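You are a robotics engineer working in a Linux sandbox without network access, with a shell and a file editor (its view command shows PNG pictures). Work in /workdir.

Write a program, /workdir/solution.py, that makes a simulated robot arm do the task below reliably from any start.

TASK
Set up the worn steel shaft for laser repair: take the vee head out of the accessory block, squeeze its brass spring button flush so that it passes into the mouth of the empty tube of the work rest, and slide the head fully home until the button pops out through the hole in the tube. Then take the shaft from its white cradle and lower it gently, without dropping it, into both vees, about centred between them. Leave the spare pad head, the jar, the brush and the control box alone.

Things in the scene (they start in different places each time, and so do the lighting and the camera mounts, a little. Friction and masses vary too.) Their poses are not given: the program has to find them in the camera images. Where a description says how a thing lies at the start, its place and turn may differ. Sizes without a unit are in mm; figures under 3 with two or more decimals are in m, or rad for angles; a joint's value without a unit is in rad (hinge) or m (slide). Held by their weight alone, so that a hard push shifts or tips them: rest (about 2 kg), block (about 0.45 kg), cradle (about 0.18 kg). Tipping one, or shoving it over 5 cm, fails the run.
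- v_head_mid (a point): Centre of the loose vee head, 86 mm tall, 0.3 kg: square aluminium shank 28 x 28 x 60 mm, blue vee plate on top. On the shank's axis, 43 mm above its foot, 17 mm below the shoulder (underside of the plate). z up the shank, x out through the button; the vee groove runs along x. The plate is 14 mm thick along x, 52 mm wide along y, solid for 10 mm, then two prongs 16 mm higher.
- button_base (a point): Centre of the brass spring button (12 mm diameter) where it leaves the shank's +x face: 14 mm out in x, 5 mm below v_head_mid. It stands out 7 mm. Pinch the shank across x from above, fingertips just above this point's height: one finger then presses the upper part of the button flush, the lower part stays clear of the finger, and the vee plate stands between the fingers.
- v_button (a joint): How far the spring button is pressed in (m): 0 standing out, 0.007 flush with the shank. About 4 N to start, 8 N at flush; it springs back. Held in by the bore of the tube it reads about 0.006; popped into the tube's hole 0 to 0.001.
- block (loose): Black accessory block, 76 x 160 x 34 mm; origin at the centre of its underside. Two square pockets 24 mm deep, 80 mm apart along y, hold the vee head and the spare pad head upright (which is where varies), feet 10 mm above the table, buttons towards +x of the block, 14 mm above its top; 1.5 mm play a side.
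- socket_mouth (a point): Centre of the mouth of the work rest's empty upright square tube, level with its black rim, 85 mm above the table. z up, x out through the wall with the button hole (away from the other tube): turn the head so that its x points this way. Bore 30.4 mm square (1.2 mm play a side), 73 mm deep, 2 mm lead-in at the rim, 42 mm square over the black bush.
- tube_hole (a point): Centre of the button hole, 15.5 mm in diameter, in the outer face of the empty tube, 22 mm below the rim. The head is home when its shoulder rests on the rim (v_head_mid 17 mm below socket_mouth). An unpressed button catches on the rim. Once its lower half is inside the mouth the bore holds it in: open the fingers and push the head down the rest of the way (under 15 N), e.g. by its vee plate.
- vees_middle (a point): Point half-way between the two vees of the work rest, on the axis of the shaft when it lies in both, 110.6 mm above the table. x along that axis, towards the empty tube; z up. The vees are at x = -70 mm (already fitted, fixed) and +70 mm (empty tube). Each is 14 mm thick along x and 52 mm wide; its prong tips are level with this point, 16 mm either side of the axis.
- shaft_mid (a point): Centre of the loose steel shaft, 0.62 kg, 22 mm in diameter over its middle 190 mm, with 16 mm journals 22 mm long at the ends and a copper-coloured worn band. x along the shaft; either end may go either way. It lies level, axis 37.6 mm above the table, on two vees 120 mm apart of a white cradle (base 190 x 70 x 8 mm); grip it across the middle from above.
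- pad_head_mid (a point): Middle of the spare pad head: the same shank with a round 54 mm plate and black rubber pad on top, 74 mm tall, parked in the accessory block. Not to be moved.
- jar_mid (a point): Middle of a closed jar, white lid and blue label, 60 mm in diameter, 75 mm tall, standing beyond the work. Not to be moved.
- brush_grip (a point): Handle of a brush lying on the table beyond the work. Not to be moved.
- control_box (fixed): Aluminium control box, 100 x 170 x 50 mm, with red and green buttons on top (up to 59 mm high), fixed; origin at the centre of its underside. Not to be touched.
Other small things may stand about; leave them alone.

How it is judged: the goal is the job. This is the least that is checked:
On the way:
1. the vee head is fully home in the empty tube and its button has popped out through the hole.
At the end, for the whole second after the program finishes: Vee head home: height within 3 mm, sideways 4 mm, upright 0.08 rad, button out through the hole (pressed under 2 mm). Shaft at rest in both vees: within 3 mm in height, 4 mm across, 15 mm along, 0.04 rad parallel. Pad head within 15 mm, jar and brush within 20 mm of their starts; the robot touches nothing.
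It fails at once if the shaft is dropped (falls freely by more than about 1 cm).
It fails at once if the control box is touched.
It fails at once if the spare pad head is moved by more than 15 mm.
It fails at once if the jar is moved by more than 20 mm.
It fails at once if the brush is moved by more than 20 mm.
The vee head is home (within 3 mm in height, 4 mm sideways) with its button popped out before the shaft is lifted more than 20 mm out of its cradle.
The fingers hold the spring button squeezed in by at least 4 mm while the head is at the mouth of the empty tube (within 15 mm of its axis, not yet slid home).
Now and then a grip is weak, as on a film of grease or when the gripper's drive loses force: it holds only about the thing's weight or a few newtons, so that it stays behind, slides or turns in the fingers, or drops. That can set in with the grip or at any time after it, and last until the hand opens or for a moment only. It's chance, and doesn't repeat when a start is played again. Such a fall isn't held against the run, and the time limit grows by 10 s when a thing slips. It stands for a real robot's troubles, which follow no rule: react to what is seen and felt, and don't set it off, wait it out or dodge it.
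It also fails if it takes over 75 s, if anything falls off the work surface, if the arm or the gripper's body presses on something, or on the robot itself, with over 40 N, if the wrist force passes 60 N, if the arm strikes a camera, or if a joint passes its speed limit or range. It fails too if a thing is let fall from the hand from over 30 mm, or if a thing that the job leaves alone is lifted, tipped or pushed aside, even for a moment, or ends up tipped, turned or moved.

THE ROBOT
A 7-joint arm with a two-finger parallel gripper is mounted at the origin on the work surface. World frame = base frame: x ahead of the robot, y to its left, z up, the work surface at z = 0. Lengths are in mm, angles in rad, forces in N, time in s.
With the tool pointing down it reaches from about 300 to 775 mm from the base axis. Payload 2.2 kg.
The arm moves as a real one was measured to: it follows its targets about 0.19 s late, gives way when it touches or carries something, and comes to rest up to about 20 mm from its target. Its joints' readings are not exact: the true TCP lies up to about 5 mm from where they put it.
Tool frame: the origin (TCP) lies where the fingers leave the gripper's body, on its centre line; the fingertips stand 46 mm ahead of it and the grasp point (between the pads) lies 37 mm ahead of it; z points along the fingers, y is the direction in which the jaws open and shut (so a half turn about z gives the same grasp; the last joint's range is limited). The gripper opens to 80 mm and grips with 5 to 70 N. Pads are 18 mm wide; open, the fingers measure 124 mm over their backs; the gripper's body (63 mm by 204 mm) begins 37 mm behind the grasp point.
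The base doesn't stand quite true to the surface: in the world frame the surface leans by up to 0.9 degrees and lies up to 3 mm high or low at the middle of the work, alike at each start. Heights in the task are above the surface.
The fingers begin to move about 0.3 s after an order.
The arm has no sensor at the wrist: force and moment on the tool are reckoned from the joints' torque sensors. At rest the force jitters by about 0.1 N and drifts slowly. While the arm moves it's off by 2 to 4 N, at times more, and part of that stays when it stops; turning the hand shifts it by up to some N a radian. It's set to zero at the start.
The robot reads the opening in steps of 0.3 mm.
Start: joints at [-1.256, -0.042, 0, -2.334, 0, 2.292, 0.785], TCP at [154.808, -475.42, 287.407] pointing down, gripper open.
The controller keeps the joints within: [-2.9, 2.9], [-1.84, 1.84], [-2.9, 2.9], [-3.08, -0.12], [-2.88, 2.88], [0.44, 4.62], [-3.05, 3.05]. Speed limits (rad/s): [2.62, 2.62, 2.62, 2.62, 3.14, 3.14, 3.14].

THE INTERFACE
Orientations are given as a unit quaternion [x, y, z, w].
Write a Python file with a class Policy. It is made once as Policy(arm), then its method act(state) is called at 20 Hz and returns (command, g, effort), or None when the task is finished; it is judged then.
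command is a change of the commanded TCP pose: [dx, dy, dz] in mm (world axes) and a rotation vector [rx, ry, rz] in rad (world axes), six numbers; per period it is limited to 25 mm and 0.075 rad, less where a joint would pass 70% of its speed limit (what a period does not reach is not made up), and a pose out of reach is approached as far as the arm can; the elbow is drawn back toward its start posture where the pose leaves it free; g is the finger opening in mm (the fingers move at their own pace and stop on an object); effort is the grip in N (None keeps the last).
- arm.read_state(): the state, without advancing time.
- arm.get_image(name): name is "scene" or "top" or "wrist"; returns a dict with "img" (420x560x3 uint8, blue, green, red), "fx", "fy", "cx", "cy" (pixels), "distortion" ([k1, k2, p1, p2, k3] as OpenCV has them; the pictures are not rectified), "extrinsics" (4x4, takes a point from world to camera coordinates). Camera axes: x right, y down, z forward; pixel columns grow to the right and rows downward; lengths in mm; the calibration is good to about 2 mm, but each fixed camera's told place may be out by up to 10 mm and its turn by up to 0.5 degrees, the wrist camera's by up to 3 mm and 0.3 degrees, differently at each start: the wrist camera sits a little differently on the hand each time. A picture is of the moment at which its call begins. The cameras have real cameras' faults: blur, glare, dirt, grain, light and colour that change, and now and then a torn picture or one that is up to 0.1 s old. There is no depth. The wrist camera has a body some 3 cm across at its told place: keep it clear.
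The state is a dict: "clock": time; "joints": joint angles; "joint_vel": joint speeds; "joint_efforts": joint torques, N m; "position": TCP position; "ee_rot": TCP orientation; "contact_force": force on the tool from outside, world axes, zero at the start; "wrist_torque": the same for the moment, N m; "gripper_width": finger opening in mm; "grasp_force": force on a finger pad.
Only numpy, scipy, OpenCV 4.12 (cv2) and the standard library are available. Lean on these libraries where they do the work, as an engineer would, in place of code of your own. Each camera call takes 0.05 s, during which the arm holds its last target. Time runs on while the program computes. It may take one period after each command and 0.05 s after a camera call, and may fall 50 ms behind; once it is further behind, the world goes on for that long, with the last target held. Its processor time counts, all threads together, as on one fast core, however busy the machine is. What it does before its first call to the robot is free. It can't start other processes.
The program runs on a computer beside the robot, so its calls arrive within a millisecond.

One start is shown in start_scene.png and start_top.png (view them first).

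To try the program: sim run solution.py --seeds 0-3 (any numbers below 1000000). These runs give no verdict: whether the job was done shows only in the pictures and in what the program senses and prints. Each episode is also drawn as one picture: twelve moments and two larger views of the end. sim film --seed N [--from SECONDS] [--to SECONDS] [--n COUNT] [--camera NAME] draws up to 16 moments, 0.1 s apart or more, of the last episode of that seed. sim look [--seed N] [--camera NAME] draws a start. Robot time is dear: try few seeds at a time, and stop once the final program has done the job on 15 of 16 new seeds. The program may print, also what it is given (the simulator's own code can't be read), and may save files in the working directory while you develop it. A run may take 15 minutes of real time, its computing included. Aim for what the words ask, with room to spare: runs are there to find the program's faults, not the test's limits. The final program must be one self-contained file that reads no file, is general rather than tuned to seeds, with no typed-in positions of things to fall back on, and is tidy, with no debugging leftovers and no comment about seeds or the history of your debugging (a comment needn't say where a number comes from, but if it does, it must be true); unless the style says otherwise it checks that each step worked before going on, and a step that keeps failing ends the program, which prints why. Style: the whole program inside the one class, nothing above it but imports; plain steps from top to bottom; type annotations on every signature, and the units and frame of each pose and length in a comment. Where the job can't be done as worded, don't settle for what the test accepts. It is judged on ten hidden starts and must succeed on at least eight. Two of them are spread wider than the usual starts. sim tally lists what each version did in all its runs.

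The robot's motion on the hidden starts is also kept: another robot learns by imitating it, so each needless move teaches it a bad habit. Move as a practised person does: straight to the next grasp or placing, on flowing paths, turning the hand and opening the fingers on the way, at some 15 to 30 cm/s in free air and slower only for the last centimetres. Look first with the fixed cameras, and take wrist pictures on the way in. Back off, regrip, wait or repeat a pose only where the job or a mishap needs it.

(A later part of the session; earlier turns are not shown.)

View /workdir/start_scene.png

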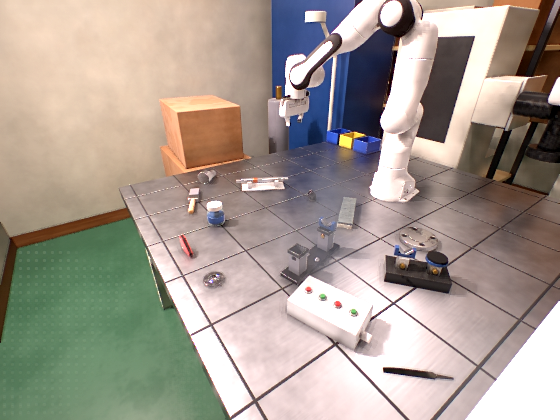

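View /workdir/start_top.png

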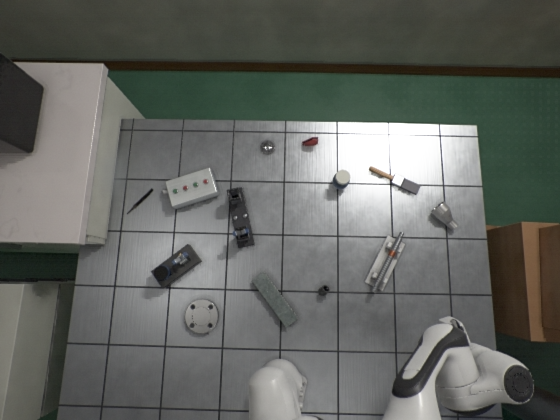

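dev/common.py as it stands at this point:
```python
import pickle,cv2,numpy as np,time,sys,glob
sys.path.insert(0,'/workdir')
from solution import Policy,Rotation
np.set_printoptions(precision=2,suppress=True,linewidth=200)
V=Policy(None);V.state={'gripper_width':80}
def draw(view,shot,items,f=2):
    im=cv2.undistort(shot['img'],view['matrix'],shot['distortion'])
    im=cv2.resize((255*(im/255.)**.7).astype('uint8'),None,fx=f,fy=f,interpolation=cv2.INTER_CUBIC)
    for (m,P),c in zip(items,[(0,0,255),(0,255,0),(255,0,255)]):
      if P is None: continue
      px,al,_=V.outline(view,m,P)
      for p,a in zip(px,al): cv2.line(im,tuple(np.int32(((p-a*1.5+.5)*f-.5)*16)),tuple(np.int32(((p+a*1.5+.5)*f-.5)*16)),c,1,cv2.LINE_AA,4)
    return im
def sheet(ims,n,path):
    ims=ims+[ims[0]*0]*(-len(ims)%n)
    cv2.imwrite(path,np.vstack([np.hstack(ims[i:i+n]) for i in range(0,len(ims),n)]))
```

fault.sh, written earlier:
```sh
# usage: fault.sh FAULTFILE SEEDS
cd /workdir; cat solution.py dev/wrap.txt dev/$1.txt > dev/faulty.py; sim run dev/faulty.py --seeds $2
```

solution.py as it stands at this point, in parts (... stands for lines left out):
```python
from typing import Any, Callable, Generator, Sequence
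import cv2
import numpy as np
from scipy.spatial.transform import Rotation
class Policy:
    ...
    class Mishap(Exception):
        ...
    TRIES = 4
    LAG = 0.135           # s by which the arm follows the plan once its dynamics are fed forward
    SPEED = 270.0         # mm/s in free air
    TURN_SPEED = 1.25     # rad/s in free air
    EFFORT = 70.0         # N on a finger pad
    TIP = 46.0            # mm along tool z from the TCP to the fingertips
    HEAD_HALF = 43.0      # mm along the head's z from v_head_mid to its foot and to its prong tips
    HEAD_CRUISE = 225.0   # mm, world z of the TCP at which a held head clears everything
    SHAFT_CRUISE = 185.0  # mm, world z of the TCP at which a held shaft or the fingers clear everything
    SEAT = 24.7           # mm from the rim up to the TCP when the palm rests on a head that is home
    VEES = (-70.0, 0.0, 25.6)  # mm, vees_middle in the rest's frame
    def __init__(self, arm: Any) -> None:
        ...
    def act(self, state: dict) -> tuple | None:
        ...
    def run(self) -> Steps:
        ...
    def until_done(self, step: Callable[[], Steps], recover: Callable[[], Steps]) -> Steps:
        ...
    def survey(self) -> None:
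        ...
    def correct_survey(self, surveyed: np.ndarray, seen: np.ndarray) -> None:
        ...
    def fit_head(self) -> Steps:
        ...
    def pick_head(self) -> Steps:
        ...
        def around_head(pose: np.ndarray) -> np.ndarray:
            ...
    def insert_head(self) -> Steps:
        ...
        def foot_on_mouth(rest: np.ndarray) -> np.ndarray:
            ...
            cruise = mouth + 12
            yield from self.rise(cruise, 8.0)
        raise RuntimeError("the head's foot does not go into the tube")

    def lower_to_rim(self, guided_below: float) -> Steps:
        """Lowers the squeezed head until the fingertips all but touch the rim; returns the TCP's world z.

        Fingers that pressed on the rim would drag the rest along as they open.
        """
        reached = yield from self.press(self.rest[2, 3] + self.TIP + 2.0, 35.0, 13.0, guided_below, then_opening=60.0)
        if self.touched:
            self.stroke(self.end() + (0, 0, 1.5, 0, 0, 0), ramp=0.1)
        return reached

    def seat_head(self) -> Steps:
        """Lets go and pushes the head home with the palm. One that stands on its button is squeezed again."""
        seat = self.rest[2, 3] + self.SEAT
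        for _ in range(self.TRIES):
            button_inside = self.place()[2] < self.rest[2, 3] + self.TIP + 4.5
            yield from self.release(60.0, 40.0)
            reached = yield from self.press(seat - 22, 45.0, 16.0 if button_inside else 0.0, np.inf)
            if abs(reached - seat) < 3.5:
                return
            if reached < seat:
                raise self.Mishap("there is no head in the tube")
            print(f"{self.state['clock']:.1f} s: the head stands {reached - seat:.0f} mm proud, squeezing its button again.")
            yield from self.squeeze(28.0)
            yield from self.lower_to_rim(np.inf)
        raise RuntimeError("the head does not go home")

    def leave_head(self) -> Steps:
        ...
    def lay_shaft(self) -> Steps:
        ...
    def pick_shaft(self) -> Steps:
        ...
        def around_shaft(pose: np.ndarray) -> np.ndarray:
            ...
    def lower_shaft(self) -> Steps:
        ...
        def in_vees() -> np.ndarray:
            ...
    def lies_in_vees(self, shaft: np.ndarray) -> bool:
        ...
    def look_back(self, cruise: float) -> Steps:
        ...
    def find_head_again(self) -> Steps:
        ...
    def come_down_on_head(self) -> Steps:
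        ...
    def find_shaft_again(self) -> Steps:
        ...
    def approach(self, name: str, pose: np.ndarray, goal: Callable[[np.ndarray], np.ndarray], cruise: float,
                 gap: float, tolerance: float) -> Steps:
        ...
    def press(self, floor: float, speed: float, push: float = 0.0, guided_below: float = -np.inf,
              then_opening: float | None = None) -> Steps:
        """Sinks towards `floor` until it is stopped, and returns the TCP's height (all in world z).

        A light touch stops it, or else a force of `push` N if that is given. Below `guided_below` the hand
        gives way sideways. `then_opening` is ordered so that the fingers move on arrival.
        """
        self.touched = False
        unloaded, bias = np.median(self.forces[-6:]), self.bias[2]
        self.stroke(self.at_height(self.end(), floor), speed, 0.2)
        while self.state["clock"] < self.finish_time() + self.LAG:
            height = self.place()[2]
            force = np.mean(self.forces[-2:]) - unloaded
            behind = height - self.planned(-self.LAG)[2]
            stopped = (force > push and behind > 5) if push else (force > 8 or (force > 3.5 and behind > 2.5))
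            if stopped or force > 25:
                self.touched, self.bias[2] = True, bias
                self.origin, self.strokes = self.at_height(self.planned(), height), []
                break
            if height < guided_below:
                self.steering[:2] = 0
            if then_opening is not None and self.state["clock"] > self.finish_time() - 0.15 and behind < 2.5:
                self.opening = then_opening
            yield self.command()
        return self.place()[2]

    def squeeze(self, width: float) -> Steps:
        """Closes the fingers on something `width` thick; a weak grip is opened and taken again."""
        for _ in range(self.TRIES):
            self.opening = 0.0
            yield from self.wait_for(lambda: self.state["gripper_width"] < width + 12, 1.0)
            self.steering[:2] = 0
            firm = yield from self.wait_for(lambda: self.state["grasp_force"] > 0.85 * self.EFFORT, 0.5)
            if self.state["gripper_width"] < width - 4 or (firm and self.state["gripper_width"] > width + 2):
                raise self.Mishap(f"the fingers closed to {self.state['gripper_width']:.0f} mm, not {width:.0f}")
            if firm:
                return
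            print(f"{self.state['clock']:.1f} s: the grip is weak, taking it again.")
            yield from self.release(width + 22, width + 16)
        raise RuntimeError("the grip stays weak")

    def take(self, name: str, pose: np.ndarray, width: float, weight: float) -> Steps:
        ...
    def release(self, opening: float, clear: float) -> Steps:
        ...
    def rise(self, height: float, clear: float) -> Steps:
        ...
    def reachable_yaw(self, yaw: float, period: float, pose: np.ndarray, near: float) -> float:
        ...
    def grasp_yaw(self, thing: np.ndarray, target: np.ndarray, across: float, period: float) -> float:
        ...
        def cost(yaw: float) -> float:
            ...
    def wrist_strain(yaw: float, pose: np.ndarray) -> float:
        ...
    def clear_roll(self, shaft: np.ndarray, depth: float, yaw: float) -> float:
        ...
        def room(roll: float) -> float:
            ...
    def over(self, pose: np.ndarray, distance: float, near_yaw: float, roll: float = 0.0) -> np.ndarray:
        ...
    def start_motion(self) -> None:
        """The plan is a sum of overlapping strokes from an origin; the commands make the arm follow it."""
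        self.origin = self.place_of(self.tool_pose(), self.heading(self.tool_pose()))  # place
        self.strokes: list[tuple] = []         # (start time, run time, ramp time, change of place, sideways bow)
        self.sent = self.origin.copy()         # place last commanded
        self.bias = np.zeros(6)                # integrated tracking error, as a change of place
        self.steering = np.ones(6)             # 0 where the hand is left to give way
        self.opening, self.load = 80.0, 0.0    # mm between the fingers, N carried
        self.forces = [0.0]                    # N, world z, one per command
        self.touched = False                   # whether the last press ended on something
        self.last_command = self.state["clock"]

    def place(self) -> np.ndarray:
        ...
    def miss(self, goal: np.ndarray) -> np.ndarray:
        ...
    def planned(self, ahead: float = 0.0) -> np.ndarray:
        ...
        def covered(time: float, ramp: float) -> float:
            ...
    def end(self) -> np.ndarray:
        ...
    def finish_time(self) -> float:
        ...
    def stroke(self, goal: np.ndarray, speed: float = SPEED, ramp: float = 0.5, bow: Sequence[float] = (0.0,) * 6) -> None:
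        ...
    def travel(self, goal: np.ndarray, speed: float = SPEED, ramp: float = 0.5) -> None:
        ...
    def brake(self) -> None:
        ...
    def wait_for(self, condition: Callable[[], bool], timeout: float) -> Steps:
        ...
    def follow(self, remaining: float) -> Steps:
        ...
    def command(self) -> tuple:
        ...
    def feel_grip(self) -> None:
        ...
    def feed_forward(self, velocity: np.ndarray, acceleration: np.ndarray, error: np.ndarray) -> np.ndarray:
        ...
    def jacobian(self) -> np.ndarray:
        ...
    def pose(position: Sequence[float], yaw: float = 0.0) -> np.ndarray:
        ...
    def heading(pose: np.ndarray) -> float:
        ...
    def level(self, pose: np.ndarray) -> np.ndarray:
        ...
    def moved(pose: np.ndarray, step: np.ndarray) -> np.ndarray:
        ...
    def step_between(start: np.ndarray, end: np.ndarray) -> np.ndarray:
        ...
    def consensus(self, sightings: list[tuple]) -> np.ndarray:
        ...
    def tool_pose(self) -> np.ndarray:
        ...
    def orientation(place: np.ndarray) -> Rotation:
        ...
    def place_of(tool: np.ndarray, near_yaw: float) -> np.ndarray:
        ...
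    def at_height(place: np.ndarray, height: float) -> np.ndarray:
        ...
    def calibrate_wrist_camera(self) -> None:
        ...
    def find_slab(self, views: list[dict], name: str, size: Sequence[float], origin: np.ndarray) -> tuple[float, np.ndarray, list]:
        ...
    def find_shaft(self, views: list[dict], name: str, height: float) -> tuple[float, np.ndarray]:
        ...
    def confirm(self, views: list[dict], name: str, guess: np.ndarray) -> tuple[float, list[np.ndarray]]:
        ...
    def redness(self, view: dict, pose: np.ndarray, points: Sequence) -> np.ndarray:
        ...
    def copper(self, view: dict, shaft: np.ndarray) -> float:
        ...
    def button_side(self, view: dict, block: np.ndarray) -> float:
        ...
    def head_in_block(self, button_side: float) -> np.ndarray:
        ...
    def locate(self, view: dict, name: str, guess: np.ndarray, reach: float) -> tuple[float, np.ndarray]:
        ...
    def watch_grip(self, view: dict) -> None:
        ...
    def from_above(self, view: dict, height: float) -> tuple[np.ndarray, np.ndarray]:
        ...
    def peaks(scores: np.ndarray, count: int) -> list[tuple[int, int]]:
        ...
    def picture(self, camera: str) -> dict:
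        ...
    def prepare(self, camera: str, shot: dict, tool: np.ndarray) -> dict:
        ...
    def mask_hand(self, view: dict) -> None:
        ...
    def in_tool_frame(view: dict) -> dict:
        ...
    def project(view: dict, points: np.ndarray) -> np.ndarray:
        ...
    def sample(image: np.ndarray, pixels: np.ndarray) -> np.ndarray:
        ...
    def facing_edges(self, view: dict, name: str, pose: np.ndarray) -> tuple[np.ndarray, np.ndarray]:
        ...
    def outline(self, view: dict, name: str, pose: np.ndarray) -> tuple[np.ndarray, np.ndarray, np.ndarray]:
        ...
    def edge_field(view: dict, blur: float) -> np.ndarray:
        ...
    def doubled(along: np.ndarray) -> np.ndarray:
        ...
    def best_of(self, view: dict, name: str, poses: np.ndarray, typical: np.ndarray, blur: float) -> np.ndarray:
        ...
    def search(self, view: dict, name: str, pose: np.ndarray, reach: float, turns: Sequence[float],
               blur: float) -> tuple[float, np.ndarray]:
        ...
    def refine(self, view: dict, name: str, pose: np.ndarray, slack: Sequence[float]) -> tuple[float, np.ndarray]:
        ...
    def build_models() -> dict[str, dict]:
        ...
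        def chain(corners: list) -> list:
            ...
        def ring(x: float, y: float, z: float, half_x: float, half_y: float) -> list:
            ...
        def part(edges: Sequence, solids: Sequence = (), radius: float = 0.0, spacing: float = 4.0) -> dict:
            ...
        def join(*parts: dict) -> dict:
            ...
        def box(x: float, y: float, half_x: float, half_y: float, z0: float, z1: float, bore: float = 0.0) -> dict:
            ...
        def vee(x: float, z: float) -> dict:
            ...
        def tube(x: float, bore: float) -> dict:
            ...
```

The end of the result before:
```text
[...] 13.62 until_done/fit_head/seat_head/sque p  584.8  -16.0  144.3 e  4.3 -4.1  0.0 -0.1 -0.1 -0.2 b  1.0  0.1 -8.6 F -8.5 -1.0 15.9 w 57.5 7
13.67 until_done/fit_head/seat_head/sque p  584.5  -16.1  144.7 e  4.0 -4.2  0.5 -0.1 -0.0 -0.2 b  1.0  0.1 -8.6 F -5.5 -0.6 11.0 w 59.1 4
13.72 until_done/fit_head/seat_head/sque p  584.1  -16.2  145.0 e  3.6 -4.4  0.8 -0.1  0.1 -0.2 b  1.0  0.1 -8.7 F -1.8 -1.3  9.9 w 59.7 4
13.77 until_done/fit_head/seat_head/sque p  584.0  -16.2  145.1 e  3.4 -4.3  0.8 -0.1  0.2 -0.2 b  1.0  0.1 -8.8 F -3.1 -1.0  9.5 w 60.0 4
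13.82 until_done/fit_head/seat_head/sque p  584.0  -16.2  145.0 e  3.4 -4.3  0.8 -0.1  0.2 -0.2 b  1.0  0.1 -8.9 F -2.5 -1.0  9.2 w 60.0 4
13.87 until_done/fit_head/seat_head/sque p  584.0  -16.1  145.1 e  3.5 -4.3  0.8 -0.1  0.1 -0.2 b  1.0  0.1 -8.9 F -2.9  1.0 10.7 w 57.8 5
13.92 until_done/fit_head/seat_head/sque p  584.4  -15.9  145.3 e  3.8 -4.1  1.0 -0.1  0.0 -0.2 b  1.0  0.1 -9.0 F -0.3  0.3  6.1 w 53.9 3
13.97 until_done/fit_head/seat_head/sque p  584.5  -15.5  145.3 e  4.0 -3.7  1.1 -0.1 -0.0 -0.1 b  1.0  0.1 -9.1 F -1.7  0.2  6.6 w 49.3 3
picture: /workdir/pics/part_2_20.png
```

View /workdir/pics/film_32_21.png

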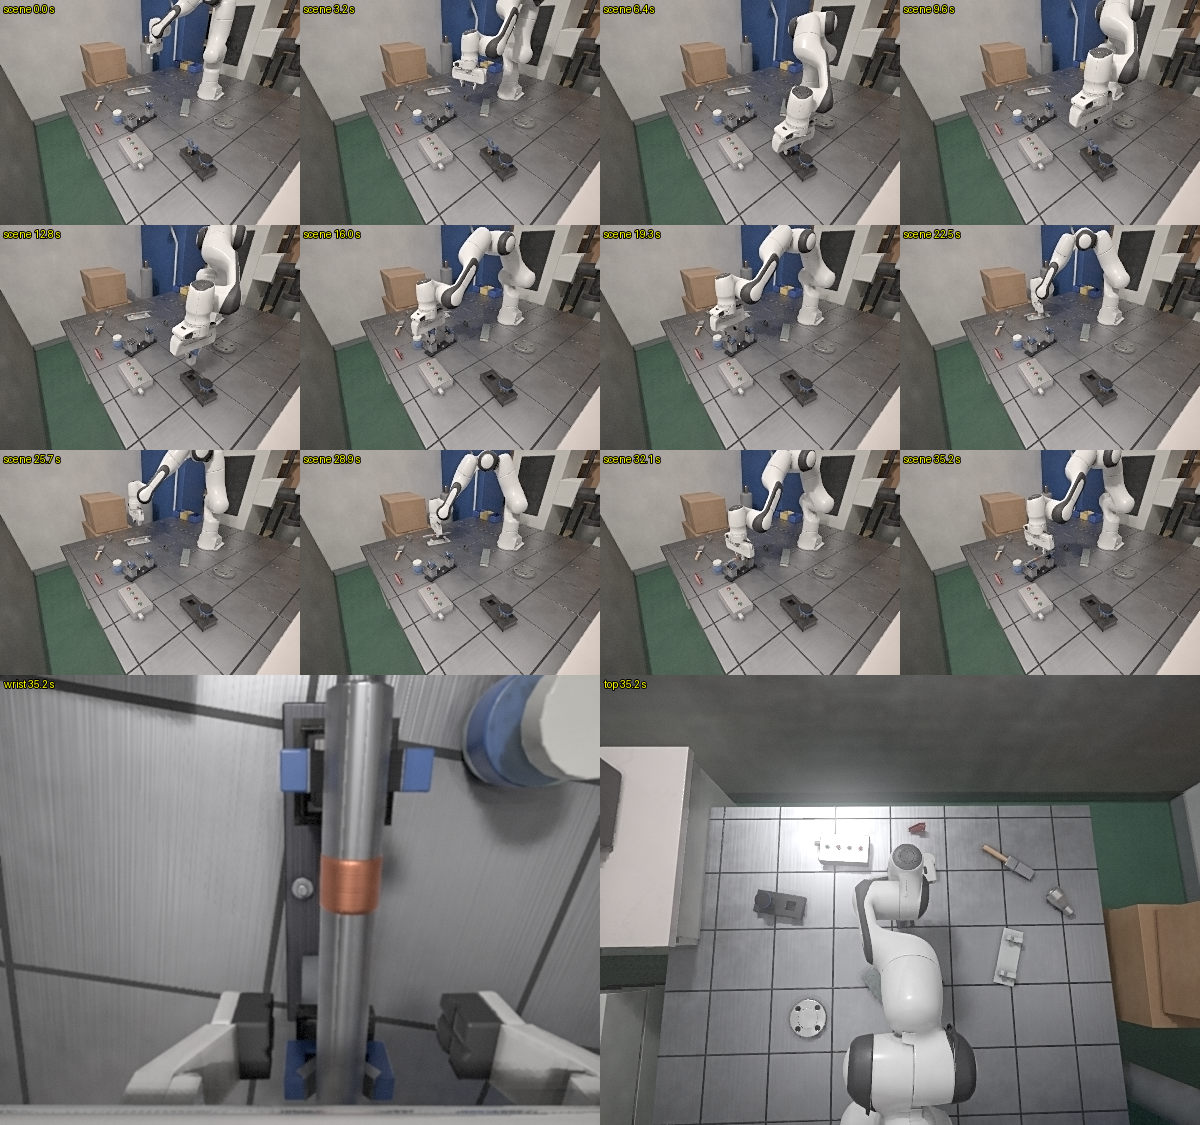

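```bash
cd /workdir && python3 - <<'E'
s=open('solution.py').read()
def rep(a,b):
    global s
    assert s.count(a)==1,(s.count(a),a)
    s=s.replace(a,b)
a=s.index('        self.touched = False\n        unloaded'); b=s.index('    def squeeze')
s=s[:a]+'''        unloaded, bias = np.median(self.forces[-6:]), self.bias[2]
        self.stroke(self.at_height(self.end(), floor), speed, 0.2)
        while True:
            height = self.place()[2]
            force = np.mean(self.forces[-2:]) - unloaded
            behind = height - self.planned(-self.LAG)[2]
            stopped = (force > push and behind > 5) if push else (force > 8 or (force > 3.5 and behind > 2.5))
            if stopped or force > 25 or self.state["clock"] > self.finish_time() + self.LAG:
                break
            if height < guided_below:
                self.steering[:2] = 0
            if then_opening is not None and self.state["clock"] > self.finish_time() - 0.15 and behind < 2.5:
                self.opening = then_opening
            yield self.command()
        self.touched = stopped or behind > 2.5
        if self.touched:
            self.origin, self.strokes, self.bias[2] = self.at_height(self.planned(), height), [], bias
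        return height

'''+s[b:]
rep('35.0, 13.0, guided_below','35.0, 8.0, guided_below')
rep('''        Fingers that pressed on the rim would drag the rest along as they open.
''','''        Fingers left pressing on the rim or on the button would drag the rest along as they open.
''')
rep('''            self.stroke(self.end() + (0, 0, 1.5, 0, 0, 0), ramp=0.1)
        return reached''','''            self.stroke(self.end() + (0, 0, 3, 0, 0, 0), ramp=0.1)
            yield from self.follow(0.0)
        return reached''')
rep('''            yield from self.lower_to_rim(np.inf)
''','''            yield from self.lower_to_rim(np.inf)
''')
open('solution.py','w').write(s)
E
grep -n "button_inside" solution.py; bash dev/fault.sh f_a 20
```

```text
164:            button_inside = self.place()[2] < self.rest[2, 3] + self.TIP + 4.5
166:            reached = yield from self.press(seat - 22, 45.0, 16.0 if button_inside else 0.0, np.inf)
seed 20: ran (29.62 s, 0.47 s of it while the program computed)
  peaks (forces smoothed over 0.04 s; joint_speed as a share of its limit): {'wrist_N': 16.15, 'joint_speed': 0.37}
  printed:
    /workdir/data/run_015.pkl
      press t 5.1 z-floor 0.5 z-rim 12.7 touched 0
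      press t 10.6 z-floor 9.9 z-rim 57.9 touched 1
      press t 11.8 z-floor 48.0 z-rim 50.7 touched 1
    11.8 s: the head stands 26 mm proud, squeezing its button again.
      press t 13.1 z-floor -0.7 z-rim 47.3 touched 0
      press t 14.4 z-floor 22.9 z-rim 25.6 touched 1
      press t 17.9 z-floor 0.3 z-rim -12.6 touched 0
    19.4 s: the shaft slipped out of the fingers.
      press t 23.3 z-floor 0.3 z-rim -12.4 touched 0
      press t 26.9 z-floor 9.7 z-rim 59.6 touched 1
    Done: the head is home and the shaft lies in both vees.
seed 20 drawn, picture: /workdir/pics/film_33_20.png
1 run
```

```bash
cd /workdir && sed -i 's/self.rest\[2, 3\] + self.TIP + 4.5/self.rest[2, 3] + self.TIP + 8/' solution.py && cat > dev/f_c.txt <<'E'

_B2 = Policy
class Policy(_B2):
    # NAME is dropped about DELAY s after it was taken
    def take(s,name,pose,w,weight):
        s.n=getattr(s,'n',{}); s.n[name]=s.n.get(name,0)+1
        yield from super().take(name,pose,w,weight)
        t=s.state['clock']
        if name=='NAME' and s.n[name]==1: s.open_at=(t+DELAY,t+DELAY+0.25,45.0)
    def command(s):
        c=super().command()
        a,b,g=getattr(s,'open_at',(0,0,0))
        if a<=s.state['clock']<b: return c[0],g,c[2]
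        return c
E
sed 's/NAME/head/;s/DELAY/0.9/g' dev/f_c.txt > dev/f_c1.txt; sed 's/NAME/shaft/;s/DELAY/0.8/g' dev/f_c.txt > dev/f_c2.txt; bash dev/fault.sh f_c1 22;  bash dev/fault.sh f_c2 23
```

```text
seed 22: ran (11.17 s, 0.33 s of it while the program computed)
  peaks (forces smoothed over 0.04 s; joint_speed as a share of its limit): {'wrist_N': 4.76, 'joint_speed': 0.28}
  printed:
    /workdir/data/run_016.pkl
      press t 6.4 z-floor -0.5 z-rim 12.3 touched 0
    8.6 s: the head slipped out of the fingers.
    Stopped: the head is neither in the block nor in the tube.
seed 22 drawn, picture: /workdir/pics/film_34_22.png
1 run
seed 23: ran (27.51 s, 0.71 s of it while the program computed)
  peaks (forces smoothed over 0.04 s; joint_speed as a share of its limit): {'wrist_N': 15.37, 'joint_speed': 0.26}
  printed:
    /workdir/data/run_017.pkl
      press t 4.3 z-floor -0.4 z-rim 16.3 touched 0
      press t 9.1 z-floor 0.4 z-rim 48.4 touched 0
      press t 10.6 z-floor 22.1 z-rim 24.8 touched 1
      press t 14.8 z-floor 0.4 z-rim -17.3 touched 0
    16.9 s: the shaft slipped out of the fingers.
      press t 20.9 z-floor -0.0 z-rim -38.3 touched 0
      press t 24.6 z-floor 10.0 z-rim 63.5 touched 1
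    Done: the head is home and the shaft lies in both vees.
seed 23 drawn, picture: /workdir/pics/film_35_23.png
1 run
```

View /workdir/pics/film_34_22.png

View /workdir/pics/film_35_23.png

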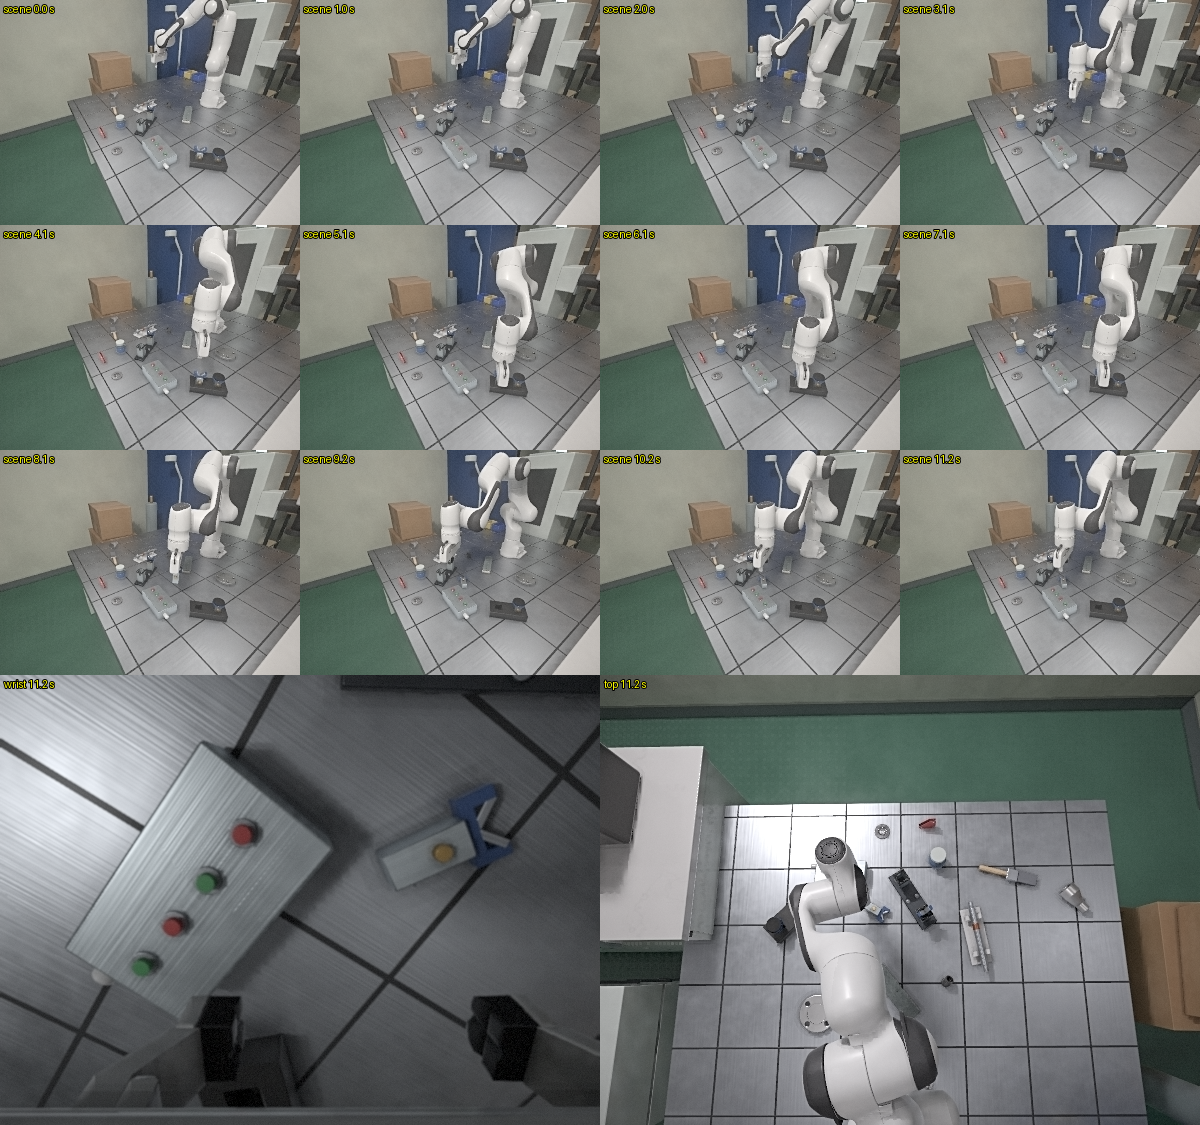

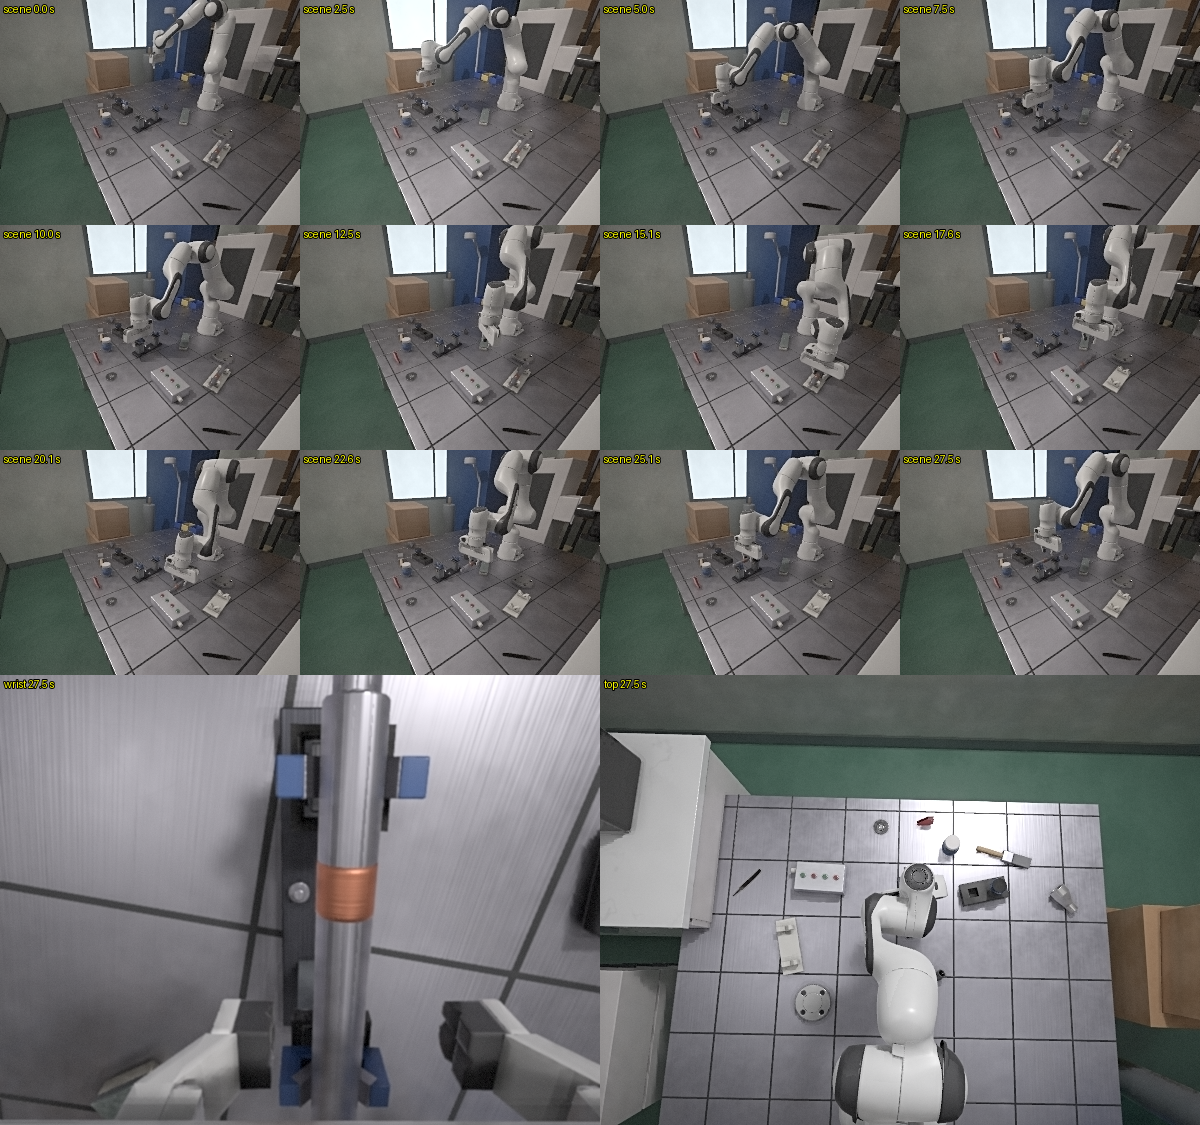

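```bash
cd /workdir/dev && export OMP_NUM_THREADS=1 OPENBLAS_NUM_THREADS=1; cat > weak.py <<'E'
from common import *
for k in sys.argv[1:]:
    try: log,_,_=load(k)
    except Exception as e: print(k,e); continue
    t0=None
    for l in log:
        s=l['st']
        if l['g']!=0: t0=None; continue
        if t0 is None and s['grasp_force']>65: t0=s['clock'];z0=s['position'][2]
        if t0 and s['grasp_force']<62: print(k,'t %.2f since %.2f dz %.0f w %.1f f %.0f'%(s['clock'],s['clock']-t0,s['position'][2]-z0,s['gripper_width'],s['grasp_force']),l['ph'][-30:])
E
python3 weak.py 1 2 3 4 5 6 7 8 9 10 11 12 13 15 17 | awk '{c[$1]++; if(c[$1]<9)print}'
```

```text
1 [Errno 2] No such file or directory: 'data/run_001.pkl'
2 [Errno 2] No such file or directory: 'data/run_002.pkl'
3 [Errno 2] No such file or directory: 'data/run_003.pkl'
4 [Errno 2] No such file or directory: 'data/run_004.pkl'
5 [Errno 2] No such file or directory: 'data/run_005.pkl'
6 [Errno 2] No such file or directory: 'data/run_006.pkl'
7 [Errno 2] No such file or directory: 'data/run_007.pkl'
8 [Errno 2] No such file or directory: 'data/run_008.pkl'
9 [Errno 2] No such file or directory: 'data/run_009.pkl'
10 [Errno 2] No such file or directory: 'data/run_010.pkl'
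11 [Errno 2] No such file or directory: 'data/run_011.pkl'
12 [Errno 2] No such file or directory: 'data/run_012.pkl'
13 [Errno 2] No such file or directory: 'data/run_013.pkl'
15 [Errno 2] No such file or directory: 'data/run_015.pkl'
17 [Errno 2] No such file or directory: 'data/run_017.pkl'
```

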